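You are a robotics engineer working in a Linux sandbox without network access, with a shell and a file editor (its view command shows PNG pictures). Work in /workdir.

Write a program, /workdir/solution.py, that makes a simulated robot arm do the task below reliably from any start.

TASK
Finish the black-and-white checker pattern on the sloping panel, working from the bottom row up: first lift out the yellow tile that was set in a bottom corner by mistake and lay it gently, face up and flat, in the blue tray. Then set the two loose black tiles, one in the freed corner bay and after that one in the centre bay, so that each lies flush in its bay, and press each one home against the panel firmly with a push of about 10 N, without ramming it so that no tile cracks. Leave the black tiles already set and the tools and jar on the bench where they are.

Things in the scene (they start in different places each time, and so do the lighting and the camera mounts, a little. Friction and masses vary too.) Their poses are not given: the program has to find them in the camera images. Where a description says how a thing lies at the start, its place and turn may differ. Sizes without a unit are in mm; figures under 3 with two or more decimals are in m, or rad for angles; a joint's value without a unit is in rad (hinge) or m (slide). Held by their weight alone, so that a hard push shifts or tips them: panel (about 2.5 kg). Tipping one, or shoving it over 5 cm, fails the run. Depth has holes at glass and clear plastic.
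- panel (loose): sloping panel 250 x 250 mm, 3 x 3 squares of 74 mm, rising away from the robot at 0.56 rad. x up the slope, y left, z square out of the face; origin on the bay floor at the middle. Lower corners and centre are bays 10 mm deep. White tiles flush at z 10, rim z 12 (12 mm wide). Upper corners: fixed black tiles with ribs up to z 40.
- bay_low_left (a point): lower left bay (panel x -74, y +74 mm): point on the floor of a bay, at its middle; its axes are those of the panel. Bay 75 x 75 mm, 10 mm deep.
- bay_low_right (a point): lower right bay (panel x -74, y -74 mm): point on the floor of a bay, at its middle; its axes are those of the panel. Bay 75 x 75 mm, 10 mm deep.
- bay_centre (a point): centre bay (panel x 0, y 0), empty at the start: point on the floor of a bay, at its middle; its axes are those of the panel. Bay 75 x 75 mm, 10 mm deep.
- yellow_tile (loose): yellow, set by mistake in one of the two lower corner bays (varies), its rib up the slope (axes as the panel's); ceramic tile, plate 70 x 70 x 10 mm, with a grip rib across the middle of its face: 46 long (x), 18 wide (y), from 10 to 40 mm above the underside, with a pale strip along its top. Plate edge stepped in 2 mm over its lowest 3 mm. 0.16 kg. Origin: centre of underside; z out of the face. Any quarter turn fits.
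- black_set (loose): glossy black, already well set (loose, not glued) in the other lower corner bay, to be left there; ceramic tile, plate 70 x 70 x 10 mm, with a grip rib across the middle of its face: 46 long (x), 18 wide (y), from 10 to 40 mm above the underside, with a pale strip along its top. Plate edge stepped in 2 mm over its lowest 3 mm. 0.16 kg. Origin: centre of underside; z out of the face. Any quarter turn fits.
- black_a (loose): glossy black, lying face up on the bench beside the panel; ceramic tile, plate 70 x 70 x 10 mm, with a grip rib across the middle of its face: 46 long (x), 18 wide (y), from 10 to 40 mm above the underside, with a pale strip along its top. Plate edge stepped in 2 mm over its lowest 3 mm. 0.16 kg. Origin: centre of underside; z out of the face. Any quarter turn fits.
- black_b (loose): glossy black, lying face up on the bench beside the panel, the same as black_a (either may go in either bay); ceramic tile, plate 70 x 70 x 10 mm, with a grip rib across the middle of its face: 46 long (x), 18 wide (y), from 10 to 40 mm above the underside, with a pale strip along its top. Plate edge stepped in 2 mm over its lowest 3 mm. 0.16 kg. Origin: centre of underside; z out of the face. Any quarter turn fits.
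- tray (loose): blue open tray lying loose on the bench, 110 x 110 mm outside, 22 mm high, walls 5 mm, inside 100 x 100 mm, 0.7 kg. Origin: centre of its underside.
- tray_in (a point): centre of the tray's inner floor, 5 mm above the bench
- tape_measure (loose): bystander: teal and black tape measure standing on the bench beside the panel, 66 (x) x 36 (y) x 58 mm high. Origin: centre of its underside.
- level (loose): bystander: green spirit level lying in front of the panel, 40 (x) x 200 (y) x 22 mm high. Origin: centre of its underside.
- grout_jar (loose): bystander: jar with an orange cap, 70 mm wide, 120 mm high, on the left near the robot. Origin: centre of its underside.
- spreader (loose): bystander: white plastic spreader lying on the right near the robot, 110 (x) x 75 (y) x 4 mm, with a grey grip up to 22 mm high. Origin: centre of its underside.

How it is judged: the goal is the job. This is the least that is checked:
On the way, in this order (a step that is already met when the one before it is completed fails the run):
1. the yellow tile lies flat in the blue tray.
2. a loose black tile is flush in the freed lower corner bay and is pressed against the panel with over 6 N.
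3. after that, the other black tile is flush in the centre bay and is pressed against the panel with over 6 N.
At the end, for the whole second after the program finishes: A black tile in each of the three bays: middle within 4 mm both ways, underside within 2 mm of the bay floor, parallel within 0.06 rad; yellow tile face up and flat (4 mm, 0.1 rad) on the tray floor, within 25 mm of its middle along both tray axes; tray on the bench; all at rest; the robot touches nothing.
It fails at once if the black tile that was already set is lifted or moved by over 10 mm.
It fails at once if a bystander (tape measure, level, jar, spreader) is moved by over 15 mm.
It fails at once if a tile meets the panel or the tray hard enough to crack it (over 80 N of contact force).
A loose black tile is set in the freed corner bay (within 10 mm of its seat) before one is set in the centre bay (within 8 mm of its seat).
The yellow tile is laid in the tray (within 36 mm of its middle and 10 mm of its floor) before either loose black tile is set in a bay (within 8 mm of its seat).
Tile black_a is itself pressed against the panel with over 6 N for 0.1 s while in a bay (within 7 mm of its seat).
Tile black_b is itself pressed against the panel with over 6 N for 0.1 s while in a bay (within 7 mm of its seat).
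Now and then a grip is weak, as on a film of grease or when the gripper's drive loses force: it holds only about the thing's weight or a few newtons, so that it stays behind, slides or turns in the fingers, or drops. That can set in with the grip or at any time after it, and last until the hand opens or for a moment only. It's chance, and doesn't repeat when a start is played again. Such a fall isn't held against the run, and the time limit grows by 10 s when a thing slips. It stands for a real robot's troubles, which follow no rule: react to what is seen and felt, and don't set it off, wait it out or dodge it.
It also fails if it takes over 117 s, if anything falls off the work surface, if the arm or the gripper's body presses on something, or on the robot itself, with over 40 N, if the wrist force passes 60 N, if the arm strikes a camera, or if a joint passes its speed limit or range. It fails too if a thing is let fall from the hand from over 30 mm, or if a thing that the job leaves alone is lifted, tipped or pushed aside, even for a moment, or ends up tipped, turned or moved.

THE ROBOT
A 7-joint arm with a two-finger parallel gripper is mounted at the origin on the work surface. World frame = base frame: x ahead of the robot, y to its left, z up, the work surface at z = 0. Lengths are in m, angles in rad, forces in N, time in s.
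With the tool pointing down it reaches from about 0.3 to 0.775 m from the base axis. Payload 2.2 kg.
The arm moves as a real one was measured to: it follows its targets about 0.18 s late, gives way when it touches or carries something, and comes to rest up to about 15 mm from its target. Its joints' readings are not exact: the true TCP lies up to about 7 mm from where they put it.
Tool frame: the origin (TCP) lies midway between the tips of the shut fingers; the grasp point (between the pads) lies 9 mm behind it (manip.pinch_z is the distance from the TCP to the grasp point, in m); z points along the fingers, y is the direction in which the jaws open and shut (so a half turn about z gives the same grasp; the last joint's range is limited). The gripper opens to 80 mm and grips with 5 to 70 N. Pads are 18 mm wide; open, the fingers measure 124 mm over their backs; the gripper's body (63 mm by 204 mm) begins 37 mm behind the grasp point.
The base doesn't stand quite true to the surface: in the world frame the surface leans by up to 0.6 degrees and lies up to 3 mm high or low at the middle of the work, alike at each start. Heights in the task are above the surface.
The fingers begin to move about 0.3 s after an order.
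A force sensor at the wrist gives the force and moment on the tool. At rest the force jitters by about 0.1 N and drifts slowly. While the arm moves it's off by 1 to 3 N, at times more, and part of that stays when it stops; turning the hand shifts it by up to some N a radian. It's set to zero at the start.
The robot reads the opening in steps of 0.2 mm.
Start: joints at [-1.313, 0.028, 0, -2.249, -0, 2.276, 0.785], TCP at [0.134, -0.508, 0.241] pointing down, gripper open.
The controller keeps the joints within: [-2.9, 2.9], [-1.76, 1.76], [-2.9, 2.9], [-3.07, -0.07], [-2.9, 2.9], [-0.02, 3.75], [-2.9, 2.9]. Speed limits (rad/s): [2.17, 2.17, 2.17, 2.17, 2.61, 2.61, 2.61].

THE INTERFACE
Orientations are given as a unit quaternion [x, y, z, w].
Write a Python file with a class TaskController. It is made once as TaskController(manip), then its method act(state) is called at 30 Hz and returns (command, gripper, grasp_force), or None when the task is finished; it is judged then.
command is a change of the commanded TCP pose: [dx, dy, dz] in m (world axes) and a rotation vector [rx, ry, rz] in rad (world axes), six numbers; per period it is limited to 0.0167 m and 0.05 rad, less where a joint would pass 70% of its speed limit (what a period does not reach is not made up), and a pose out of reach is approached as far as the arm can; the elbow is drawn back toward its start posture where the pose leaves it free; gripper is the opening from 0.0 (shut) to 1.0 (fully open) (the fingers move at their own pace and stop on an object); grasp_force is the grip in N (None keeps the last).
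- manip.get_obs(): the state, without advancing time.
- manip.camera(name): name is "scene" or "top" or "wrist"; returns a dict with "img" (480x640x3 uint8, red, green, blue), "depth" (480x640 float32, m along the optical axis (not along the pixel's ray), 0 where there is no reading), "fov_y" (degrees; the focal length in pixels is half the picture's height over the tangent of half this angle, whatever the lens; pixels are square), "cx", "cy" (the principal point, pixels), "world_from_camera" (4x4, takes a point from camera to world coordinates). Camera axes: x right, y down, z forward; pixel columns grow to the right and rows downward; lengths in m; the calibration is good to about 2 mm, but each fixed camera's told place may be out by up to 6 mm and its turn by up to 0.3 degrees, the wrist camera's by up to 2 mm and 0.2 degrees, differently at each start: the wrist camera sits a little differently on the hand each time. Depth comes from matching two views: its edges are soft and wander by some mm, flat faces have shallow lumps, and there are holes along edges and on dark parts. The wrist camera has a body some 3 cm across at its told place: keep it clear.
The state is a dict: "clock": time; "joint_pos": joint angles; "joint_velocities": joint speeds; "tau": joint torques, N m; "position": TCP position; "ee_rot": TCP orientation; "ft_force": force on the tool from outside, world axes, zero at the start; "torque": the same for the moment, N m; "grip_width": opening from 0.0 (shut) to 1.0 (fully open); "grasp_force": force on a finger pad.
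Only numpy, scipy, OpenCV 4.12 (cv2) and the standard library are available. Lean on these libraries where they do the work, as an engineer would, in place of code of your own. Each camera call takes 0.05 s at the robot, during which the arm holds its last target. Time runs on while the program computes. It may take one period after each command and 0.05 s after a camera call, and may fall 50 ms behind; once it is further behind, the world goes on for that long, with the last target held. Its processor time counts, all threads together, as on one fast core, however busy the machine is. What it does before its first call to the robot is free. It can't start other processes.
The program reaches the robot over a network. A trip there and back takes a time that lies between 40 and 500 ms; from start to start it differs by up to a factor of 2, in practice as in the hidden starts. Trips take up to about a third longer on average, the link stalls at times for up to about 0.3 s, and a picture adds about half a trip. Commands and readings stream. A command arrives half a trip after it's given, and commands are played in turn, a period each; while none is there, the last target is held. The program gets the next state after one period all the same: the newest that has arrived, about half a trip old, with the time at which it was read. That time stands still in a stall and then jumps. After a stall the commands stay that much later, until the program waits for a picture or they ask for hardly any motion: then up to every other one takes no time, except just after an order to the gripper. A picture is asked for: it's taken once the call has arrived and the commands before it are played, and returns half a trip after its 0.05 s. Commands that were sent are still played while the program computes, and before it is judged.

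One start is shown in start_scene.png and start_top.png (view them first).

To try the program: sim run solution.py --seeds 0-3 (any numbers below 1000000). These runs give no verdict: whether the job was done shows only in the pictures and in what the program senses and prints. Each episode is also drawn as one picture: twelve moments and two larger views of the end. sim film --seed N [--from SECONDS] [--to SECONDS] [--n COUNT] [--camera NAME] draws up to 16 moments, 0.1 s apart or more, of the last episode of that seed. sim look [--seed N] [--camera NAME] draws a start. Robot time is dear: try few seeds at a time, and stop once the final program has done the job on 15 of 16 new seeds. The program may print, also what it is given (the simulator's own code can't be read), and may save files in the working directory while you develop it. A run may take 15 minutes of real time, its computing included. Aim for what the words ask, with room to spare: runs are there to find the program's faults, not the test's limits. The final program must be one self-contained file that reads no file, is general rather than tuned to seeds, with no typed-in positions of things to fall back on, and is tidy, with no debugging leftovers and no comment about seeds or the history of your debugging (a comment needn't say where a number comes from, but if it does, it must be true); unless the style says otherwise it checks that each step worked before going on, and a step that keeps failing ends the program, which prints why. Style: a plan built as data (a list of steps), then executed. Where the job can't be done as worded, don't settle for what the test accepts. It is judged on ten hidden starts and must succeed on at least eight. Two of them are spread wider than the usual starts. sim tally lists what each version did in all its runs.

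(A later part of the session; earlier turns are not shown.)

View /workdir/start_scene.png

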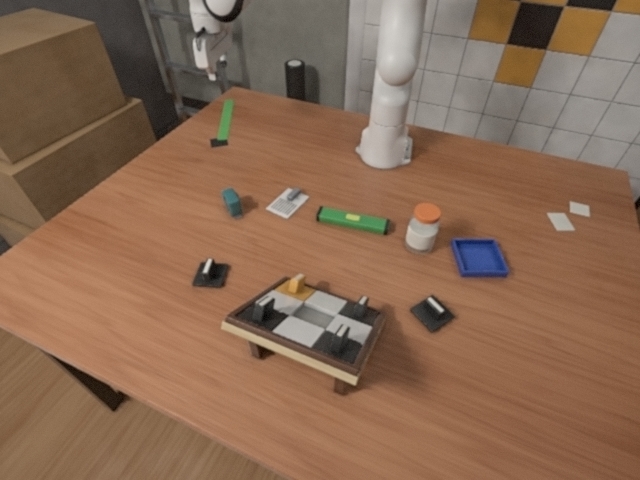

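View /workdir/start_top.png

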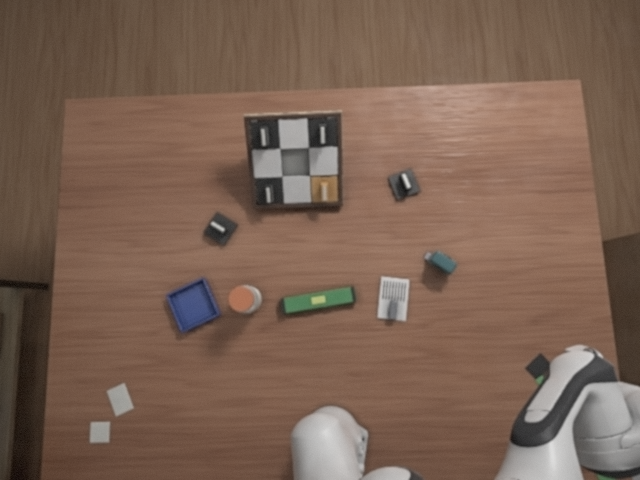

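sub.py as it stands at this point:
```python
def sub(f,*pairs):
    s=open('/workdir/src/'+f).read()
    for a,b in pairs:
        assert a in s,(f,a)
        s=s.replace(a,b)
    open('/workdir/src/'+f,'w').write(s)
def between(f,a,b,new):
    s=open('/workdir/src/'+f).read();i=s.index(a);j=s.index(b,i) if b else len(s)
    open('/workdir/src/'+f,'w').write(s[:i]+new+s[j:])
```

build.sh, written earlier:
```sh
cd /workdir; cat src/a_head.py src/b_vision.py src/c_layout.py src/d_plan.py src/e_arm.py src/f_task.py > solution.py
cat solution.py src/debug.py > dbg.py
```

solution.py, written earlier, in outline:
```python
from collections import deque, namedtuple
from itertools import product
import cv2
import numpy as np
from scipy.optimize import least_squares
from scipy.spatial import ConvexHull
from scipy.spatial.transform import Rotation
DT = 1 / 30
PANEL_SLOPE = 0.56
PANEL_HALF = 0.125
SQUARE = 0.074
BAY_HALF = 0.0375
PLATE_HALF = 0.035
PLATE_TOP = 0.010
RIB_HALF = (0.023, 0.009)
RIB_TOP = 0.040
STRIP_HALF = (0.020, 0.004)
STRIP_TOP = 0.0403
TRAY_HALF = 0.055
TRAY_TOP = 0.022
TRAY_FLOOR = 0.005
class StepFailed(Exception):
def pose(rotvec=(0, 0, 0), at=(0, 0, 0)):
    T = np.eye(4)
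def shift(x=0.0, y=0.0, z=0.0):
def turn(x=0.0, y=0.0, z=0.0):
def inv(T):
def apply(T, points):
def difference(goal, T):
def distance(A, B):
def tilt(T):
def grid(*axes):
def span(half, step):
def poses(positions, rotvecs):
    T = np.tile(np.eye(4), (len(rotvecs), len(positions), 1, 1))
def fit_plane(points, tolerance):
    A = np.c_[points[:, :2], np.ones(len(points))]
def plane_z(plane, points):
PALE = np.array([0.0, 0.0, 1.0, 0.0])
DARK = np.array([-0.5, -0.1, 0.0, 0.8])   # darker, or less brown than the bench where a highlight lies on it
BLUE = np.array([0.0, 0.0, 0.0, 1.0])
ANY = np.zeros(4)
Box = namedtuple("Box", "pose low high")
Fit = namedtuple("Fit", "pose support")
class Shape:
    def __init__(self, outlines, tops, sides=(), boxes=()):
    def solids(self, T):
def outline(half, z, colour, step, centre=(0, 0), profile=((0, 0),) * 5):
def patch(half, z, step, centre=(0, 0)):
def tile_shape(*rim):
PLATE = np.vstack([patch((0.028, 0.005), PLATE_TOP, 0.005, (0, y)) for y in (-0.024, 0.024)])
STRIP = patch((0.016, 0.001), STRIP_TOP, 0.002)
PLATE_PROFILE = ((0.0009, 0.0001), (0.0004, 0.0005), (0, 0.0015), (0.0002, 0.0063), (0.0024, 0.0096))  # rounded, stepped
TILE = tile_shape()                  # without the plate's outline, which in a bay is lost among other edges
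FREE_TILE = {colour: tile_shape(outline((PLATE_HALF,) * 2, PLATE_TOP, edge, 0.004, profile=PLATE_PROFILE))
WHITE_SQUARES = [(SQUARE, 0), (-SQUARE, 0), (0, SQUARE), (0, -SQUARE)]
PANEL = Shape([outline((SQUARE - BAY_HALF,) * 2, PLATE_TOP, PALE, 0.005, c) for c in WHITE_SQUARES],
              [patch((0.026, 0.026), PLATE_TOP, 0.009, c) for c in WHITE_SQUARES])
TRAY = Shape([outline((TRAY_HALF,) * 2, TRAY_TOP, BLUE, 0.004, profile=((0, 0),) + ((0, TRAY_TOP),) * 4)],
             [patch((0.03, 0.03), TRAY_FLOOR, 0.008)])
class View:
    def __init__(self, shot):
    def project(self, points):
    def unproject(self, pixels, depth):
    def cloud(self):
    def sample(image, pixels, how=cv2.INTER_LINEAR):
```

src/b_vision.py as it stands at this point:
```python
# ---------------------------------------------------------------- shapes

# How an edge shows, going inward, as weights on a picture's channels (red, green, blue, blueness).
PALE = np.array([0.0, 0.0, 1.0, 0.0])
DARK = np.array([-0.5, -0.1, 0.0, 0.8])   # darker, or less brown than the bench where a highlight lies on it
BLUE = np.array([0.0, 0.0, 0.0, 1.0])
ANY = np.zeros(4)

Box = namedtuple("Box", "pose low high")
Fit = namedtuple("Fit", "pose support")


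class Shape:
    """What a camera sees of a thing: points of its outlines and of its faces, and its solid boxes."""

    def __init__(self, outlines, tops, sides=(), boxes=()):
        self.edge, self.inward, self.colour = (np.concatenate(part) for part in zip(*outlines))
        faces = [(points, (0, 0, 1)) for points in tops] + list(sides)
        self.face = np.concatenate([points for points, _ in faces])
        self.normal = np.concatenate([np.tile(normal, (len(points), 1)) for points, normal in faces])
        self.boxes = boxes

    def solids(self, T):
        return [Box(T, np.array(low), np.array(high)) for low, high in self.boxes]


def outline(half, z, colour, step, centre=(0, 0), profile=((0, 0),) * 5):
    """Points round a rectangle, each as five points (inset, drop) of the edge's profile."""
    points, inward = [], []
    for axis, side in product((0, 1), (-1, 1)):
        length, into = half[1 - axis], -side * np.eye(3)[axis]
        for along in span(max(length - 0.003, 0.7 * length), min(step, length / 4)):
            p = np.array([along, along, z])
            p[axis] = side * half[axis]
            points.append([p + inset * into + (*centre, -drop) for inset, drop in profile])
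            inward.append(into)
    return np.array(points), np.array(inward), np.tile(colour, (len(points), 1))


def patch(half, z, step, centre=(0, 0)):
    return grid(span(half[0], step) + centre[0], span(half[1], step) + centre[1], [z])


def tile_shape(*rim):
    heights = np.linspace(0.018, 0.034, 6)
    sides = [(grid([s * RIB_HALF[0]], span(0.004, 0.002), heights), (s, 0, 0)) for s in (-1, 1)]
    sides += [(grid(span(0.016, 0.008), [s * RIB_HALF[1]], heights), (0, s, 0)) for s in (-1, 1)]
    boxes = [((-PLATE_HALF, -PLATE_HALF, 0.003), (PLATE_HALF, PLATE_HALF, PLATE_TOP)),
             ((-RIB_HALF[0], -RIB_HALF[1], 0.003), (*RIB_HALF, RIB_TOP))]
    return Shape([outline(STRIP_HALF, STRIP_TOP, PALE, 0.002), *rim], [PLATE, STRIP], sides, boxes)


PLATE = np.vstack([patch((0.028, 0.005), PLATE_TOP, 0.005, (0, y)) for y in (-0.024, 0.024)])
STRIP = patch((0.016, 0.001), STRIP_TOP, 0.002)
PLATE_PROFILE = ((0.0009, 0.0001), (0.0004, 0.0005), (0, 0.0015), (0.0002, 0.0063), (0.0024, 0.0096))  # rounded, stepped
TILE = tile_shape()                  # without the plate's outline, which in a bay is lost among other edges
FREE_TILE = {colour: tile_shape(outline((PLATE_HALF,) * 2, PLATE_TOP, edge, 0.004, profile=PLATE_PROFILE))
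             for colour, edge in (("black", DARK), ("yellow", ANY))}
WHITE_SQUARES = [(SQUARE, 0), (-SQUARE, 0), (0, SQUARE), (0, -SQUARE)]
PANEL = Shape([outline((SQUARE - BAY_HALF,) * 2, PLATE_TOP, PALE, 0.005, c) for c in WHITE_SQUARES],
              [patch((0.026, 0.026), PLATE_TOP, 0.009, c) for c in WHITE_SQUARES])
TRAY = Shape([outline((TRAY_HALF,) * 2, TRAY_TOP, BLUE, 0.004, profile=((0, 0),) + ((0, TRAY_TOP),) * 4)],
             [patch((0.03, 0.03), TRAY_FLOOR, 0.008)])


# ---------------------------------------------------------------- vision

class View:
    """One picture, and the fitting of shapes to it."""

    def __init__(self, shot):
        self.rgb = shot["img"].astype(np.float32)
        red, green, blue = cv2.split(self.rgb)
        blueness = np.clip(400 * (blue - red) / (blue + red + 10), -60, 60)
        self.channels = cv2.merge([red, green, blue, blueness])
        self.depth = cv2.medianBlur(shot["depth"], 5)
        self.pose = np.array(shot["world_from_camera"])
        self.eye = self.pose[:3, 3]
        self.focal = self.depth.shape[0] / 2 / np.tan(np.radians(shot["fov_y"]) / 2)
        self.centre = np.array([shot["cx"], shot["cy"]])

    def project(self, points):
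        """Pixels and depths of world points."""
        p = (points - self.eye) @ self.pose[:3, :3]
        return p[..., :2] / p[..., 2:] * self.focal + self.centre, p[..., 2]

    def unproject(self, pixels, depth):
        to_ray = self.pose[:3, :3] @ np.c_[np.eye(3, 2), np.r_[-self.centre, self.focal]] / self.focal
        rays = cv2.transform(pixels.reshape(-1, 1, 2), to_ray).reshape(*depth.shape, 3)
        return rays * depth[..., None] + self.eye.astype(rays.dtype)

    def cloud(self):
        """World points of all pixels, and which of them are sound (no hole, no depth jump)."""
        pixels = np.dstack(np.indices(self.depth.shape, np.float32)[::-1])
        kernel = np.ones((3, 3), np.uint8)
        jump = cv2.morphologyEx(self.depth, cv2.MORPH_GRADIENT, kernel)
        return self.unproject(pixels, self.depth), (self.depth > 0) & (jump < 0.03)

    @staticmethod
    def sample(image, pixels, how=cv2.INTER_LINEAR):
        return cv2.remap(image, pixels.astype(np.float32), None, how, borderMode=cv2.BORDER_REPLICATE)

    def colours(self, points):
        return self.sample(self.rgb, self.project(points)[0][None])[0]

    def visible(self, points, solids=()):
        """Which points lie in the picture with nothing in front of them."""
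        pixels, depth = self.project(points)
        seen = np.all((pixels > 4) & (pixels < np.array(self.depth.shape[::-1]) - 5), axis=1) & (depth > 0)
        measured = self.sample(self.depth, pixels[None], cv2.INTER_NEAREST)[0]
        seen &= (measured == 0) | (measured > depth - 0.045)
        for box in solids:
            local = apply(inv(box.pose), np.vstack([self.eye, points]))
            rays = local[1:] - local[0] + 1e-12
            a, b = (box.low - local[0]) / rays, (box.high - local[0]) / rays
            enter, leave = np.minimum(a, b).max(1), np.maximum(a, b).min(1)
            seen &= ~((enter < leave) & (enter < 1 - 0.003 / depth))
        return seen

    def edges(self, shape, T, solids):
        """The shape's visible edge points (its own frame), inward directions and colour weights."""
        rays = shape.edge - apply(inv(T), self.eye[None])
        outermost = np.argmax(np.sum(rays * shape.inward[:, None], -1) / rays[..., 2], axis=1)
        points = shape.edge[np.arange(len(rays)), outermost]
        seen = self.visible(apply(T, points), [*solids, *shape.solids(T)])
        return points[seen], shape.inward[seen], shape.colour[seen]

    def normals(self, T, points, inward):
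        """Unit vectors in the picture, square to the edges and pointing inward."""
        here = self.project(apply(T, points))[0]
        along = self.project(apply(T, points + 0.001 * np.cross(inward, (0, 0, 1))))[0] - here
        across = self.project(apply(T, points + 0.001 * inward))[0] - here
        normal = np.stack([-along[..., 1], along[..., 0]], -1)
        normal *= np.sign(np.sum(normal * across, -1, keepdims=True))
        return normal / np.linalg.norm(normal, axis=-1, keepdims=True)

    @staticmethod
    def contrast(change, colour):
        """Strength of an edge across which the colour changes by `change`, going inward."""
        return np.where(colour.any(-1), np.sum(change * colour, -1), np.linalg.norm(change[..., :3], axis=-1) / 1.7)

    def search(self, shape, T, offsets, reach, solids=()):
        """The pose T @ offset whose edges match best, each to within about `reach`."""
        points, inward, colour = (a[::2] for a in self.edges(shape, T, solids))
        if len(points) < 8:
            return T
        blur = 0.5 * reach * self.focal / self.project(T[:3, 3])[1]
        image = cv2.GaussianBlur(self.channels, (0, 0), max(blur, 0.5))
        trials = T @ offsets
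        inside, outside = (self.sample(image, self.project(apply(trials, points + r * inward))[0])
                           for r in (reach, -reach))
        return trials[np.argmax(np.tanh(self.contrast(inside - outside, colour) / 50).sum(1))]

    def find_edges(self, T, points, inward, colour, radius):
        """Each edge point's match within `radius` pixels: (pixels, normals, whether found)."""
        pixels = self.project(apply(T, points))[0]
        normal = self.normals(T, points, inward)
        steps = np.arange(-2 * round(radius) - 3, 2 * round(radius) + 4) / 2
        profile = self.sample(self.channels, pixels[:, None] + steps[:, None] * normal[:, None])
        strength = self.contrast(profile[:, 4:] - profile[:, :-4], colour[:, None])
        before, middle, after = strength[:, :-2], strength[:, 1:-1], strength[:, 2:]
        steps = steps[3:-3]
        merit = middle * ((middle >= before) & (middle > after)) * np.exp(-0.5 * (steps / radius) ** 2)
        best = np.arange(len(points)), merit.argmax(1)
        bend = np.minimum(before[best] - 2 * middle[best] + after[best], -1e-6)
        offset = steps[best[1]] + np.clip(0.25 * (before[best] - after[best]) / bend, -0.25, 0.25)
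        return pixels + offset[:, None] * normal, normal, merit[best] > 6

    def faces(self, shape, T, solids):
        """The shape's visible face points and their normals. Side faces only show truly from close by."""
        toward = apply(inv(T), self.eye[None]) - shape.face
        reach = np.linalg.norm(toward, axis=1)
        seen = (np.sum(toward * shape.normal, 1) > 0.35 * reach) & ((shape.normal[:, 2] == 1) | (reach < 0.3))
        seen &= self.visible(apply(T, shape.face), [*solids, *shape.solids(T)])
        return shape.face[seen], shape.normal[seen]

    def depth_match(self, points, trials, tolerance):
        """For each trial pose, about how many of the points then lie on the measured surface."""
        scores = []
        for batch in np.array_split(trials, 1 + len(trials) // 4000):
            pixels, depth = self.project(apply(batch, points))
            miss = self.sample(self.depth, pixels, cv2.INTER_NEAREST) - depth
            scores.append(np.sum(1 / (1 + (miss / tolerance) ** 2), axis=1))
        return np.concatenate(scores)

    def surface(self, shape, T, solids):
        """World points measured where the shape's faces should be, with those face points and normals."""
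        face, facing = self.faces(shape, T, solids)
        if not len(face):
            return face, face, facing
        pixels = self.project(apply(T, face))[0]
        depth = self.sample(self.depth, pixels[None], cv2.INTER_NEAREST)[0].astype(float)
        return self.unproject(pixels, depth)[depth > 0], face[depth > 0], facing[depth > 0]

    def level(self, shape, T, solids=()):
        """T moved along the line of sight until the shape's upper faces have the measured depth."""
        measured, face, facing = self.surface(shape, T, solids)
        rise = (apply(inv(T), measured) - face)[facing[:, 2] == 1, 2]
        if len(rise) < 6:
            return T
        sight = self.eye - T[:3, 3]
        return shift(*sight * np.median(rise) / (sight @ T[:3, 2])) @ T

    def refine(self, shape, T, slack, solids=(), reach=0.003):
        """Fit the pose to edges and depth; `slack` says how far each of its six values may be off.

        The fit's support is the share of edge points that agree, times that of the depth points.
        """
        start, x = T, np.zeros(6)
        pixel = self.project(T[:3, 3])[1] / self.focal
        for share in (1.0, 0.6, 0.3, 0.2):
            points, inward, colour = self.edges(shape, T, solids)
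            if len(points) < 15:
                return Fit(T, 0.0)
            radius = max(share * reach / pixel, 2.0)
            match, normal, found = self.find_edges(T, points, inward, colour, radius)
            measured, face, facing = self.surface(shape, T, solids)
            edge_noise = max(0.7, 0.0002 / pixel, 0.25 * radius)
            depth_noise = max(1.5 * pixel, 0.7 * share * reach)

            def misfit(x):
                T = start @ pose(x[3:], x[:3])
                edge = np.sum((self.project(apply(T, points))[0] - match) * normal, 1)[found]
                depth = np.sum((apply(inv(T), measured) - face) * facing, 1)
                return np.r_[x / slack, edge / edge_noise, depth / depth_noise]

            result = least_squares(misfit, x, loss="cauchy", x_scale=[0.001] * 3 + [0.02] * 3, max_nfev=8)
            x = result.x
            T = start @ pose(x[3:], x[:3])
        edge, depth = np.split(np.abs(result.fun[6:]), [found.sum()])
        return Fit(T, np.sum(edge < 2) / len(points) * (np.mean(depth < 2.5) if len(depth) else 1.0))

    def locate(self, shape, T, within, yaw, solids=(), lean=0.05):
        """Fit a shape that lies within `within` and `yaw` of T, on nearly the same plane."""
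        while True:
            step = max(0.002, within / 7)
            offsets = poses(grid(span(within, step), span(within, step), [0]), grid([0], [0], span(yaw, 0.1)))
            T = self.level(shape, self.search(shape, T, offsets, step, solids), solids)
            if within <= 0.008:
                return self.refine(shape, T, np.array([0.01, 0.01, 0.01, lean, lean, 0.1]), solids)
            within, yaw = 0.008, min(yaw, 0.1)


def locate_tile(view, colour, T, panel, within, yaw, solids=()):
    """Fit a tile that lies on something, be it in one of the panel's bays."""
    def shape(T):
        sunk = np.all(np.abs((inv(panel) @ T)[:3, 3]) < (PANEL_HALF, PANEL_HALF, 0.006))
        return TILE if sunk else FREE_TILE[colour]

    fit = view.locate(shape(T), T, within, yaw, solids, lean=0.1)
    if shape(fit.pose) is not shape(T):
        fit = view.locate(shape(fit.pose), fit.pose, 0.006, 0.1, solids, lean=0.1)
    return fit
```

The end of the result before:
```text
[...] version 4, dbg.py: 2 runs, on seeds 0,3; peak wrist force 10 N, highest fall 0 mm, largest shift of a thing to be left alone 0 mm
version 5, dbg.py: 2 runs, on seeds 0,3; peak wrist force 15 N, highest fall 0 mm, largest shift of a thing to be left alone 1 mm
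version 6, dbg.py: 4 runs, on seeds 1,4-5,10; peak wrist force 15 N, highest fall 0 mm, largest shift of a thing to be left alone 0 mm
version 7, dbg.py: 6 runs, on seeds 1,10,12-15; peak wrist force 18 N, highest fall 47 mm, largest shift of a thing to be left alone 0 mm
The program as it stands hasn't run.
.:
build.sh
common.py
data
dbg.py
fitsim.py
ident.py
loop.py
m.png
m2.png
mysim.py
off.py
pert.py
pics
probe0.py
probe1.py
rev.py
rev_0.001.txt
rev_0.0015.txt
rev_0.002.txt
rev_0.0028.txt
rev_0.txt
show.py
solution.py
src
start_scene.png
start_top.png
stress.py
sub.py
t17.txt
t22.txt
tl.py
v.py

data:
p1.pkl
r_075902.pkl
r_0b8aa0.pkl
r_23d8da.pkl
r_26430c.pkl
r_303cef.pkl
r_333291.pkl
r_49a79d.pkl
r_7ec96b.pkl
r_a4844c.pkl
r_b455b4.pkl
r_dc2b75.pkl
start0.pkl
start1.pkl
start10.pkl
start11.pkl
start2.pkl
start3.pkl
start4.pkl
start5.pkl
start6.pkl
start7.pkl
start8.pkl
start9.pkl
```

```bash
cd /workdir; export OMP_NUM_THREADS=1; python -c "
from sub import *
sub('src/b_vision.py',('DARK = np.array([-0.5, -0.1, 0.0, 0.8])   # darker, or less brown than the bench where a highlight lies on it','DARK = np.array([-1.5, 0.0, 1.1, 0.0])    # darker, or less brown than the bench where a highlight lies on the tile'))
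"; sh build.sh; python pert.py; python rev.py 26430c 303cef 075902 0b8aa0 23d8da 333291 a4844c b455b4 dc2b75 7ec96b | grep -E "held|not"; python off.py data/start{0..11}.pkl | grep survey
```

```text
84 support [0.6 0.8 1. ] scan time [0.3 1.3]
075902 5 yellow 1.0 0  2 0.0 0.87
0b8aa0 6 black 0.6 5 [2.5 0.7] 1 2.5 0.54
23d8da 3 yellow 0.98 0  0 1000.0 0.89
23d8da 15 black 0.98 3 [50.4  0.1] 1 0.0 0.13
303cef 10 black 0.8 0  0 1000.0 0.48
b455b4 6 black 0.73 0  1 0.0 0.27
dc2b75 6 black 0.93 0  2 0.0 0.43
dc2b75 8 black 0.94 0  2 0.0 0.41
dc2b75 9 black 0.94 0  2 0.0 0.4
dc2b75 10 black 0.94 0  2 0.0 0.43
26430c #4 carry.measur held [-1.   0.1  0.1  9.8 -5.6 21.8] 1.00 TRAY 0.87 d [-0.  -6.8  0.1] 0.15s
26430c #7 carry.measur held [-2.3 -0.2 -2.3 -5.6  7.2  2.9] 1.00 PANEL 0.96 d [-0.  -0.  -0.1] 0.15s
26430c #8 press_home.m held [-2.3 -0.4 -2.4 -5.1  3.8  5. ] 0.93 0.09s
26430c #11 carry.measur held [ -1.1  -0.3  -0.6 -10.    1.2   3.7] 1.00 PANEL 1.00 d [0.  0.  0.1] 0.14s
26430c #12 press_home.m held [-1.  -0.4 -0.8 -9.2 -3.7  0.1] 0.89 PANEL 0.96 d [-0.2  0.  -0.4] 0.21s
26430c #15 carry.measur held [-2.4  0.   1.4 -2.5 19.2  5.5] 0.91 PANEL 0.94 d [0.1 0.  0.1] 0.23s
26430c #16 press_home.m held [-2.5 -0.1  1.4 -6.  22.4  6.3] 0.85 PANEL 0.73 d [ 0.2 -0.1  0.2] 0.26s
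303cef #4 carry.measur held [ 2.4  1.1  1.1 -3.3  1.1  1.3] 0.97 TRAY 0.92 d [ 0.  0. -0.] 0.21s
303cef #7 carry.measur held [ -1.9   1.7  -1.  -14.7 -11.3  -1.1] 0.98 PANEL 1.00 d [0. 0. 0.] 0.20s
303cef #13 carry.measur held [ -0.9   1.6  -2.  -11.3   8.6  11.3] 0.71 PANEL 0.87 d [-0.  0.  0.] 0.18s
075902 #4 carry.measur held [-1.5  0.7 -1.6 -0.2 -1.  -4.4] 0.88 TRAY 1.00 d [18.4  0.   0.2] 0.15s
075902 #8 carry.measur held [ 0.   0.7 -0.8 -0.7 -2.  -2.5] 1.00 TRAY 0.96 d [0.2 0.1 0.5] 0.18s
075902 #11 carry.measur held [ 0.3  0.6  0.2 -2.6 12.9  1.7] 1.00 PANEL 1.00 d [ 0.  -0.   0.1] 0.19s
075902 #12 press_home.m held [ 0.4  0.7  0.2 -0.9 11.6  5. ] 1.00 PANEL 0.97 d [0.1 0.  0.2] 0.19s
075902 #15 carry.measur held [-0.9  0.4  0.2 -1.5 15.1  1.7] 0.84 PANEL 0.89 d [0.  0.1 0.2] 0.17s
075902 #16 press_home.m held [-1.2  0.6  0.4 -0.4 24.4 -4.3] 0.88 PANEL 0.91 d [0.1 0.  0.2] 0.17s
0b8aa0 #4 carry.measur held [ -1.5   0.7  -0.2  -2.  -21.1   6.6] 0.97 TRAY 0.95 d [ 0.1 -0.  -0.1] 0.20s
0b8aa0 #7 carry.measur held [  0.7   1.   -1.8 -15.9  -9.3  -6. ] 0.97 PANEL 0.86 d [0. 0. 0.] 0.18s
0b8aa0 #8 press_home.m held [ 0.8  1.3 -1.4 -3.9 -5.8 -5.7] 0.99 PANEL 0.97 d [ 0.  -0.1 -0.1] 0.18s
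0b8aa0 #11 carry.measur held [-3.   0.9 -1.5  1.8  9.6 -3.4] 0.98 PANEL 0.82 d [ 0. -0.  0.] 0.25s
0b8aa0 #12 press_home.m held [-3.   0.8 -1.5  1.6  8.5 -2.5] 0.98 PANEL 0.80 d [ 0. -0. -0.] 0.25s
23d8da #4 carry.measur held [-1.8  0.6  0.4 10.2  4.1 14.8] 0.96 TRAY 0.83 d [ 0.  -0.1 -0.1] 0.16s
23d8da #9 carry.measur held [-1.  -0.4 -1.1  1.4 -5.   1.1] 0.99 PANEL 0.95 d [-0.  0. -0.] 0.35s
23d8da #10 press_home.m held [-0.9 -0.4 -1.   1.3 -7.9 -3. ] 0.88 PANEL 0.95 d [0. 0. 0.] 0.25s
23d8da #13 carry.measur the tile is not to be seen in the fingers
23d8da #14 press_home.m held [-0.7 -1.2 -0.1 -0.6 20.   9.6] 1.00 PANEL 0.81 d [ 0. -0.  0.] 0.23s
333291 #4 carry.measur held [-2.4  2.1 -2.2 -1.7  3.8  0.3] 1.00 TRAY 0.68 d [ 0.  0. -0.] 0.23s
333291 #7 carry.measur held [-1.   2.1  0.2  5.4 -4.7  1.4] 1.00 PANEL 0.93 d [ 0.  0. -0.] 0.20s
333291 #12 carry.measur held [-2.3  2.3 -1.9  0.7 10.5 -6.5] 0.73 PANEL 0.88 d [-0.  0. -0.] 0.18s
a4844c #4 carry.measur held [-1.9  0.9  1.   7.5 11.7 -7.2] 0.92 TRAY 0.81 d [ 0. -0. -0.] 0.18s
a4844c #7 carry.measur held [-2.1  0.9  0.7 -1.6 15.8 -1.8] 1.00 PANEL 0.88 d [-0.   0.  -0.1] 0.16s
a4844c #10 carry.measur held [  0.8   1.1  -1.3   0.1   6.2 -19.6] 0.94 PANEL 0.92 d [ 0. -0. -0.] 0.19s
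b455b4 #4 carry.measur held [-1.3  0.1 -0.1 -2.3 -8.  -0.2] 1.00 TRAY 0.89 d [-0. -0. -0.] 0.13s
b455b4 #7 carry.measur held [-1.2 -0.2 -1.1 -2.2 -9.9  5.3] 1.00 PANEL 1.00 d [-0.  0. -0.] 0.17s
b455b4 #10 carry.measur held [ -1.8  -0.4  -0.5 -11.3  -2.9  -4.3] 0.94 PANEL 0.89 d [-0.  0. -0.] 0.20s
dc2b75 #4 carry.measur held [  0.4   0.3   0.6  -2.4 -19.3   2.8] 0.93 TRAY 0.86 d [-0. -0.  0.] 0.21s
dc2b75 #11 carry.measur held [ 0.4 -0.3 -1.3  1.3  4.8  0.4] 1.00 PANEL 1.00 d [-0.  0. -0.] 0.21s
dc2b75 #14 carry.measur held [-0.1  0.2 -1.4 -3.8  1.6 -0.2] 0.82 PANEL 0.87 d [ 0. -0.  0.] 0.25s
7ec96b #4 carry.measur held [-0.7  2.8 -0.2 10.  -7.1 11.2] 1.00 TRAY 0.93 d [-0.  0. -0.] 0.19s
7ec96b #7 carry.measur held [-1.1  2.5 -0.3 -1.7 11.  -0.3] 1.00 PANEL 0.92 d [0.1 0.  0.2] 0.20s
7ec96b #10 carry.measur held [-1.   2.2 -1.2 -9.3  1.4 -2.8] 0.73 PANEL 0.86 d [-0.  0.  0.] 0.17s
data/start0.pkl survey 1.26 [0.513 0.063] 0.074 [ 0.422 -0.409] [array([0.375, 0.423]), array([ 0.577, -0.382])]
data/start1.pkl survey 2.10 [0.52  0.114] -0.074 [0.68  0.222] [array([ 0.557, -0.385]), array([0.532, 0.413])]
data/start2.pkl survey 1.18 [0.699 0.066] -0.074 [0.418 0.245] [array([ 0.566, -0.419]), array([ 0.549, -0.3  ])]
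data/start3.pkl survey 1.04 [ 0.571 -0.027] -0.074 [0.494 0.262] [array([ 0.387, -0.324]), array([0.65 , 0.217])]
data/start4.pkl survey 1.05 [ 0.707 -0.028] 0.074 [ 0.524 -0.366] [array([ 0.606, -0.25 ]), array([0.481, 0.287])]
data/start5.pkl survey 0.72 [0.499 0.125] -0.074 [0.6 0.4] [array([ 0.48 , -0.327]), array([0.38 , 0.376])]
data/start6.pkl survey 0.96 [ 0.673 -0.026] -0.074 [0.536 0.226] [array([0.388, 0.293]), array([ 0.35 , -0.371])]
data/start7.pkl survey 1.01 [0.611 0.114] 0.074 [0.543 0.355] [array([0.398, 0.227]), array([ 0.682, -0.208])]
data/start8.pkl survey 1.04 [ 0.589 -0.024] 0.074 [ 0.392 -0.414] [array([0.379, 0.338]), array([ 0.609, -0.301])]
data/start9.pkl survey 0.80 [ 0.645 -0.068] 0.074 [ 0.341 -0.354] [array([ 0.512, -0.363]), array([0.561, 0.353])]
data/start10.pkl survey 1.11 [ 0.549 -0.06 ] 0.074 [ 0.535 -0.403] [array([0.444, 0.432]), array([ 0.671, -0.212])]
data/start11.pkl survey 1.15 [ 0.679 -0.079] 0.074 [0.555 0.395] [array([ 0.521, -0.327]), array([0.342, 0.31 ])]
Traceback (most recent call last):
  File "<string>", line 3, in <module>
    sub('src/b_vision.py',('DARK = np.array([-0.5, -0.1, 0.0, 0.8])   # darker, or less brown than the bench where a highlight lies on it','DARK = np.array([-1.5, 0.0, 1.1, 0.0])    # darker, or less brown than the bench where a highlight lies on the tile'))
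    ~~~^^^^^^^^^^^^^^^^^^^^^^^^^^^^^^^^^^^^^^^^^^^^^^^^^^^^^^^^^^^^^^^^^^^^^^^^^^^^^^^^^^^^^^^^^^^^^^^^^^^^^^^^^^^^^^^^^^^^^^^^^^^^^^^^^^^^^^^^^^^^^^^^^^^^^^^^^^^^^^^^^^^^^^^^^^^^^^^^^^^^^^^^^^^^^^^^^^^^^^^^^^^^^^^^^^^^^^^^^^^^^^^^^^^^^^^^^^^^^^^^^^^^^^^^^^^
  File "/workdir/sub.py", line 2, in sub
    s=open('/workdir/src/'+f).read()
      ~~~~^^^^^^^^^^^^^^^^^^^
FileNotFoundError: [Errno 2] No such file or directory: '/workdir/src/src/b_vision.py'
```

```bash
cd /workdir; export OMP_NUM_THREADS=1; python -c "
from sub import *
sub('b_vision.py',('DARK = np.array([-0.5, -0.1, 0.0, 0.8])   # darker, or less brown than the bench where a highlight lies on it','DARK = np.array([-1.5, 0.0, 1.1, 0.0])    # darker, or less brown than the bench where a highlight lies on the tile'))
"; sh build.sh; python pert.py; python rev.py 26430c 303cef 075902 0b8aa0 23d8da 333291 a4844c b455b4 dc2b75 7ec96b | grep -E "held|not"; python off.py data/start{0..11}.pkl | grep survey
```

```text
84 support [0.7 0.8 1. ] scan time [0.3 1.1]
075902 5 yellow 1.0 0  2 0.0 0.68
0b8aa0 6 black 0.74 4 [1.9 0.8] 1 1.9 0.62
23d8da 3 yellow 0.98 0  0 1000.0 1.02
23d8da 15 black 0.98 3 [55.5  0. ] 1 0.0 0.18
303cef 10 black 0.78 0  0 1000.0 0.43
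dc2b75 6 black 0.94 0  2 0.0 0.39
dc2b75 8 black 0.94 0  2 0.0 0.38
dc2b75 9 black 0.94 0  2 0.0 0.36
dc2b75 10 black 0.94 0  2 0.0 0.37
26430c #4 carry.measur held [-1.   0.1  0.1  9.8 -5.6 21.8] 1.00 TRAY 0.87 d [-0.  -6.8  0.1] 0.19s
26430c #7 carry.measur held [-2.3 -0.2 -2.3 -5.5  4.3  1.1] 1.00 PANEL 0.96 d [-0.  -0.  -0.1] 0.17s
26430c #8 press_home.m held [-2.3 -0.4 -2.4 -4.9  3.9  2.9] 0.97 0.10s
26430c #11 carry.measur held [-1.1 -0.3 -0.7 -9.9  0.6  2.9] 1.00 PANEL 1.00 d [0.  0.  0.1] 0.20s
26430c #12 press_home.m held [-1.  -0.5 -0.8 -8.7 -4.5  1.8] 0.96 PANEL 0.96 d [-0.2  0.  -0.4] 0.23s
26430c #15 carry.measur held [-2.4 -0.   1.4 -3.4 19.3  6.4] 0.98 PANEL 0.93 d [0.1 0.  0.1] 0.23s
26430c #16 press_home.m held [-2.6 -0.2  1.4 -6.1 22.4  6.6] 0.91 PANEL 0.74 d [ 0.2 -0.1  0.2] 0.24s
303cef #4 carry.measur held [ 2.4  1.1  1.1 -3.3  1.1  1.3] 0.97 TRAY 0.92 d [ 0.  0. -0.] 0.24s
303cef #7 carry.measur held [ -1.9   1.8  -0.9 -15.1 -11.4  -0.5] 1.00 PANEL 1.00 d [0. 0. 0.] 0.25s
303cef #13 carry.measur held [ -0.9   1.5  -2.  -11.3   8.9  10.6] 0.82 PANEL 0.87 d [-0.  0.  0.] 0.28s
075902 #4 carry.measur held [-1.5  0.7 -1.6 -0.2 -1.  -4.4] 0.88 TRAY 1.00 d [18.4  0.   0.2] 0.22s
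075902 #8 carry.measur held [ 0.   0.7 -0.8 -0.7 -2.  -2.5] 1.00 TRAY 0.96 d [0.2 0.1 0.5] 0.25s
075902 #11 carry.measur held [ 0.2  0.6  0.2 -2.6 14.5  2.7] 0.97 PANEL 1.00 d [ 0.  -0.   0.1] 0.21s
075902 #12 press_home.m held [ 0.4  0.7  0.3 -1.  12.7  4.1] 1.00 PANEL 0.97 d [0.1 0.  0.2] 0.24s
075902 #15 carry.measur held [-0.9  0.4  0.2 -1.6 15.3  2.1] 0.82 PANEL 0.89 d [0.  0.1 0.2] 0.24s
075902 #16 press_home.m held [-1.2  0.6  0.4 -0.5 24.4 -3.9] 0.88 PANEL 0.91 d [0.1 0.  0.2] 0.22s
0b8aa0 #4 carry.measur held [ -1.5   0.7  -0.2  -2.  -21.1   6.6] 0.97 TRAY 0.95 d [ 0.1 -0.  -0.1] 0.26s
0b8aa0 #7 carry.measur held [  0.8   1.   -1.7 -14.2  -5.6  -4.1] 0.97 PANEL 0.86 d [0. 0. 0.] 0.22s
0b8aa0 #8 press_home.m held [ 0.8  1.4 -1.4 -2.9 -6.5 -5.7] 0.99 PANEL 0.97 d [ 0.  -0.1 -0.1] 0.16s
0b8aa0 #11 carry.measur held [-3.   0.9 -1.5  1.6  9.9 -3.7] 0.98 PANEL 0.82 d [ 0. -0.  0.] 0.16s
0b8aa0 #12 press_home.m held [-3.   0.8 -1.6  1.4  8.1 -2.8] 0.96 PANEL 0.80 d [ 0. -0. -0.] 0.17s
23d8da #4 carry.measur held [-1.8  0.6  0.4 10.2  4.1 14.8] 0.96 TRAY 0.83 d [ 0.  -0.1 -0.1] 0.29s
23d8da #9 carry.measur held [-1.  -0.4 -1.   1.5 -5.9  0.2] 0.99 PANEL 0.95 d [-0.  0. -0.] 0.21s
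23d8da #10 press_home.m held [-1.  -0.3 -1.1  1.9 -4.  -0.4] 1.00 PANEL 0.95 d [0. 0. 0.] 0.19s
23d8da #13 carry.measur the tile is not to be seen in the fingers
23d8da #14 press_home.m held [-0.7 -1.2 -0.1 -0.6 20.   9.5] 1.00 PANEL 0.81 d [ 0. -0.  0.] 0.25s
333291 #4 carry.measur held [-2.4  2.1 -2.2 -1.7  3.8  0.3] 1.00 TRAY 0.68 d [ 0.  0. -0.] 0.15s
333291 #7 carry.measur held [-1.   2.1  0.2  5.3 -4.8  1.4] 1.00 PANEL 0.93 d [ 0.  0. -0.] 0.14s
333291 #12 carry.measur held [-2.3  2.2 -1.9  0.1  9.9 -3.6] 0.75 PANEL 0.88 d [-0.  0. -0.] 0.17s
a4844c #4 carry.measur held [-1.9  0.9  1.   7.5 11.7 -7.2] 0.92 TRAY 0.81 d [ 0. -0. -0.] 0.22s
a4844c #7 carry.measur held [-2.1  0.9  0.7 -2.2 15.5  0. ] 1.00 PANEL 0.88 d [-0.   0.  -0.1] 0.22s
a4844c #10 carry.measur held [  0.8   1.1  -1.3   0.4   6.1 -20.2] 0.94 PANEL 0.92 d [ 0. -0. -0.] 0.25s
b455b4 #4 carry.measur held [-1.3  0.1 -0.1 -2.3 -8.  -0.2] 1.00 TRAY 0.89 d [-0. -0. -0.] 0.27s
b455b4 #7 carry.measur held [ -1.2  -0.2  -1.1  -3.1 -10.3   3.8] 0.92 PANEL 1.00 d [-0.  0. -0.] 0.18s
b455b4 #10 carry.measur held [ -1.8  -0.4  -0.5 -12.   -2.8  -3.8] 0.96 PANEL 0.89 d [-0.  0. -0.] 0.17s
dc2b75 #4 carry.measur held [  0.4   0.3   0.6  -2.4 -19.3   2.8] 0.93 TRAY 0.86 d [-0. -0.  0.] 0.13s
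dc2b75 #11 carry.measur held [ 0.3 -0.4 -1.4  1.8  6.1  1.5] 1.00 PANEL 1.00 d [-0.  0. -0.] 0.10s
dc2b75 #14 carry.measur held [-0.1  0.2 -1.4 -3.2  1.3 -1.7] 0.80 PANEL 0.87 d [ 0. -0.  0.] 0.14s
7ec96b #4 carry.measur held [-0.7  2.8 -0.2 10.  -7.1 11.2] 1.00 TRAY 0.93 d [-0.  0. -0.] 0.14s
7ec96b #7 carry.measur held [-1.1  2.5 -0.3 -1.7 11.6  0.3] 0.79 PANEL 0.92 d [0.1 0.  0.2] 0.17s
7ec96b #10 carry.measur held [-1.   2.2 -1.2 -9.   1.4 -2.4] 0.73 PANEL 0.86 d [-0.  0.  0.] 0.16s
data/start0.pkl survey 1.36 [0.513 0.063] 0.074 [ 0.422 -0.409] [array([ 0.578, -0.384]), array([0.375, 0.423])]
data/start1.pkl survey 0.89 [0.52  0.114] -0.074 [0.68  0.222] [array([0.533, 0.413]), array([ 0.549, -0.381])]
data/start2.pkl survey 0.87 [0.699 0.066] -0.074 [0.418 0.245] [array([ 0.555, -0.303]), array([ 0.572, -0.423])]
data/start3.pkl survey 0.96 [ 0.571 -0.027] -0.074 [0.494 0.262] [array([ 0.388, -0.324]), array([0.65 , 0.217])]
data/start4.pkl survey 0.74 [ 0.707 -0.028] 0.074 [ 0.524 -0.366] [array([0.481, 0.288]), array([ 0.606, -0.25 ])]
data/start5.pkl survey 0.62 [0.499 0.125] -0.074 [0.6 0.4] [array([ 0.48 , -0.328]), array([0.38 , 0.376])]
data/start6.pkl survey 0.74 [ 0.673 -0.026] -0.074 [0.536 0.226] [array([0.386, 0.292]), array([ 0.349, -0.371])]
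data/start7.pkl survey 0.76 [0.611 0.114] 0.074 [0.543 0.355] [array([ 0.683, -0.209]), array([0.398, 0.227])]
data/start8.pkl survey 0.69 [ 0.589 -0.024] 0.074 [ 0.392 -0.414] [array([0.379, 0.338]), array([ 0.608, -0.302])]
data/start9.pkl survey 0.93 [ 0.645 -0.068] 0.074 [ 0.341 -0.354] [array([ 0.511, -0.364]), array([0.559, 0.353])]
data/start10.pkl survey 1.25 [ 0.549 -0.06 ] 0.074 [ 0.535 -0.403] [array([ 0.674, -0.217]), array([0.443, 0.434])]
data/start11.pkl survey 1.08 [ 0.679 -0.079] 0.074 [0.555 0.395] [array([ 0.515, -0.324]), array([0.337, 0.316])]
```

```bash
cd /workdir; export OMP_NUM_THREADS=1; cat > t1.py <<'E'
import pickle
from solution import *
import solution as S
np.set_printoptions(precision=3,suppress=True,linewidth=170)
ims=[]
for h,i,col in (('23d8da',3,'yellow'),('303cef',10,'black'),('0b8aa0',6,'black'),('23d8da',13,'black')):
    L=pickle.load(open(f'data/r_{h}.pkl','rb'));v=View(L['pics'][i][1]);bench=Scan(View(L['pics'][1][1])).bench
    panel=[e for e in L['ev'] if e[2]=='PANEL' and e[1]<=i and e[4]>.6][-1][3]
    te=[e for e in L['ev'] if e[1]==i and 'TILE' in e[2]]
    print(h,i,[(e[2],e[3][:3,3],round(e[4],2)) for e in te])
    o=S.locate_tile
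    def w(*a,**k):
        r=o(*a,**k);print('   from',a[2][:3,3],a[4],'->',r.pose[:3,3],round(r.support,2),sc.has_colour(r.pose,col),[np.median(v.colours(apply(r.pose,p)),0) for p in(PLATE,STRIP)]);return r
    S.locate_tile=w;sc=Scan(v,bench);sc.tiles(col,panel,[]);S.locate_tile=o
    ims.append(L['pics'][i][1]['img'][...,::-1])
cv2.imwrite('m.png',np.vstack([np.hstack(ims[:2]),np.hstack(ims[2:])]))
E
python t1.py
```

View /workdir/m.png

```text
23d8da 3 [('TILE', array([0.434, 0.058, 0.039]), np.float64(0.98))]
   from [0.436 0.059 0.04 ] 0.018 -> [0.434 0.058 0.039] 0.98 False [array([159.115, 122.347,  80.913], dtype=float32), array([94.594, 88.125, 85.898], dtype=float32)]
   from [ 0.33   0.18  -0.002] 0.018 -> [ 0.33   0.174 -0.009] 0.15 False [array([124.71 , 109.906,  95.614], dtype=float32), array([92.459, 78.77 , 71.72 ], dtype=float32)]
   from [0.307 0.186 0.   ] 0.012 -> [0.305 0.194 0.015] 0.24 False [array([96.039, 81.721, 74.377], dtype=float32), array([134., 109.,  95.], dtype=float32)]
303cef 10 [('FREE_TILE["black"]', array([ 0.482, -0.296, -0.   ]), np.float64(0.14)), ('FREE_TILE["black"]', array([ 0.551, -0.394, -0.002]), np.float64(0.52))]
   from [ 0.51  -0.308 -0.001] 0.018 -> [ 0.522 -0.304 -0.013] 0.09 False [array([142.433, 113.453,  97.453], dtype=float32), array([210.739, 171.286, 149.863], dtype=float32)]
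   from [ 0.488 -0.302  0.007] 0.012 -> [ 0.473 -0.293  0.009] 0.21 True [array([51.406, 40.031, 34.859], dtype=float32), array([205.684, 168.174, 148.76 ], dtype=float32)]
0b8aa0 6 [('FREE_TILE["black"]', array([ 0.612, -0.258, -0.002]), np.float64(0.76))]
   from [ 0.618 -0.253 -0.002] 0.018 -> [ 0.612 -0.258 -0.002] 0.69 True [array([116.831, 115.313, 112.419], dtype=float32), array([175.125, 174.125, 170.125], dtype=float32)]
   from [ 0.618 -0.253 -0.002] 0.012 -> [ 0.613 -0.258 -0.002] 0.83 True [array([119.328, 117.469, 115.282], dtype=float32), array([174.562, 173.562, 169.562], dtype=float32)]
23d8da 13 [('FREE_TILE["black"]', array([0.467, 0.133, 0.118]), np.float64(0.4)), ('FREE_TILE["black"]', array([0.467, 0.133, 0.118]), np.float64(0.43))]
   from [0.461 0.204 0.048] 0.018 -> [0.446 0.206 0.041] 0.97 True [array([74.697, 72.984, 71.931], dtype=float32), array([210.551, 201.172, 197.148], dtype=float32)]
```

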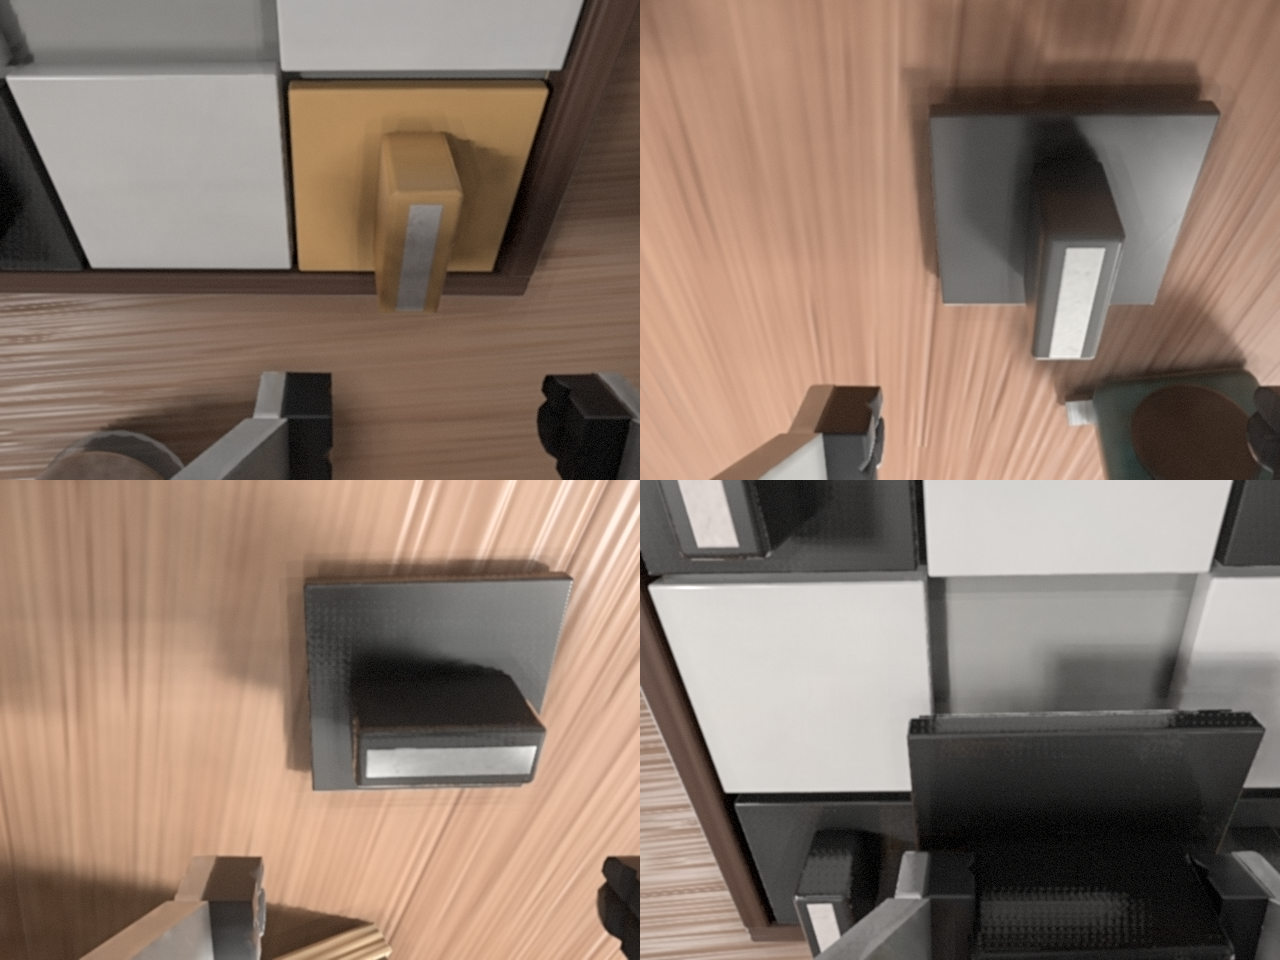

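```bash
cd /workdir; export OMP_NUM_THREADS=1; cat > t2.py <<'E'
import pickle
from solution import *
import solution as S
np.set_printoptions(precision=2,suppress=True,linewidth=170)
class M: pinch_z=.0088
L=pickle.load(open('data/r_303cef.pkl','rb'));v=View(L['pics'][10][1]);print(v.depth[250:360:10,445],v.depth[380:480:10,220],v.depth[380:480:10,630])
for h in '23d8da','333291','0b8aa0':
  L=pickle.load(open(f'data/r_{h}.pkl','rb'))
  print(h,[(i,L['ticks'][k-1][2][:5],round(L['ticks'][k-1][0]['grip_width']*80)) for i,(n,s,k) in enumerate(L['pics']) if i>2])
L=pickle.load(open('data/r_23d8da.pkl','rb'));T=L['ticks'];c=TaskController(M());c.arm=Arm(c.manip,T[0][0])
c.camera_to_tool=inv(L['pics'][0][1]['world_from_camera'])@c.arm.tool;c.set_tiles=[];c.panel=np.eye(4)
ims=[]
for i in 13,14:
    n,s,k=L['pics'][i];v=View(s);c.arm.read(T[k-1][0]);sol=c.solids(v);c.held=T[L['pics'][13][2]-1][5]
    fits=[];o=v.refine
    def w(*a,**k):
        r=o(*a,**k);fits.append(r);print(i,'start',difference(a[1],v.pose@c.camera_to_tool@c.held)*1e3,'end',difference(r.pose,v.pose@c.camera_to_tool@c.held)*1e3,r.support);return r
    v.refine=w
    try:c.measure_held(Job('black',''),v)
    except StepFailed: pass
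    P=max(fits,key=lambda f:f.support).pose;sh=FREE_TILE['black']
    pts,inw,col=v.edges(sh,P,sol);m,nn,fd=v.find_edges(P,pts,inw,col,2.5)
    im=s['img'][...,::-1].copy();im=(255*(im/255)**.6).astype(np.uint8)
    for p,f in zip(v.project(apply(P,pts))[0],fd): cv2.circle(im,tuple(p.round().astype(int)),2,(0,255,0) if f else (0,0,255),-1)
    me,fa,fc=v.surface(sh,P,sol);d=np.sum((apply(inv(P),me)-fa)*fc,1)
    for p,e in zip(v.project(apply(P,fa))[0],d): cv2.circle(im,tuple(p.round().astype(int)),2,(255,255,0) if abs(e)<.0008 else (255,0,255),-1)
    print(d*1e3)
    dd=cv2.applyColorMap(np.clip((v.depth-.07)/.12*255,0,255).astype(np.uint8),cv2.COLORMAP_TURBO)
    ims.append(np.hstack([im,dd]))
cv2.imwrite('m.png',np.vstack(ims))
E
python t2.py
```

View /workdir/m.png

```text
[0.11 0.11 0.11 0.11 0.12 0.12 0.12 0.12 0.13 0.13 0.13] [0.22 0.1  0.1  0.1  0.09 0.09 0.09 0.09 0.09 0.09] [0.21 0.1  0.1  0.1  0.1  0.1  0.1  0.1  0.1  0.12]
23d8da [(3, 'grasp', 46), (4, 'carry', 17), (5, 'check', 46), (6, 'grasp', 46), (7, 'find.', 72), (8, 'grasp', 57), (9, 'carry', 17), (10, 'press', 17), (11, 'check', 46), (12, 'grasp', 74), (13, 'carry', 45), (14, 'press', 45), (15, 'check', 74)]
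333291 [(3, 'grasp', 42), (4, 'carry', 17), (5, 'check', 31), (6, 'grasp', 42), (7, 'carry', 17), (8, 'check', 31), (9, 'grasp', 42), (10, 'find.', 80), (11, 'grasp', 42), (12, 'carry', 17), (13, 'check', 31)]
0b8aa0 [(3, 'grasp', 46), (4, 'carry', 17), (5, 'check', 46), (6, 'grasp', 74), (7, 'carry', 45), (8, 'press', 45), (9, 'check', 74), (10, 'grasp', 46), (11, 'carry', 17), (12, 'press', 17), (13, 'check', 46)]
13 start [  1.89   0.85  -0.5   -5.34 -59.75  -1.42] end [  0.51   0.81  -0.98   8.72 -34.84  11.65] 0.0
13 start [  2.41   0.82  -1.29  -6.23 -69.7   -1.66] end [  0.52   0.8   -0.99   9.75 -35.44  11.68] 0.0
[ 0.22 -0.05  0.03  0.15  0.27  0.01  0.21  0.19  0.14  0.43  0.28  0.09 -0.05 -0.06 -0.22  0.24  0.4  -0.01  0.2   0.22  0.16  0.25 -0.04  0.16  0.59  0.17  0.02  0.22
  0.31  0.32  0.33  0.26  0.17  0.35  0.11  0.26  0.16  0.15 -0.03 -0.49 -0.09 -0.39 -0.19 -0.39 -0.22 -0.06 -0.21  0.05  0.2  -0.25  0.08  0.01  0.03  0.09  0.38  0.39
 -0.18 -0.05  0.01  0.21 -0.12 -0.4   0.18  0.14  0.1   0.37  0.21  0.62]
14 start [-3.17  1.31  0.1   5.8  59.72  0.31] end [-0.89  0.83 -0.76 11.58 -0.64 18.86] 1.0
[-0.3  -0.35 -0.06 -0.12 -0.03  0.31  0.06 -0.02 -0.06  0.39 -0.21  0.12 -0.14 -0.02 -0.08 -0.01  0.14 -0.19  0.19 -0.1   0.08  0.   -0.08  0.24 -0.06  0.16  0.07 -0.05
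  0.05  0.4  -0.03  0.21  0.32  0.27  0.19  0.05 -0.03  0.11  0.03 -0.13 -0.26  0.11  0.2  -0.29 -0.46  0.4   0.44  0.36  0.25  0.2  -0.22  0.35  0.05  0.24 -0.02  0.35
  0.13  0.54  0.16  0.1   0.08 -0.19 -0.17  0.72  0.06  0.38  0.63]
```

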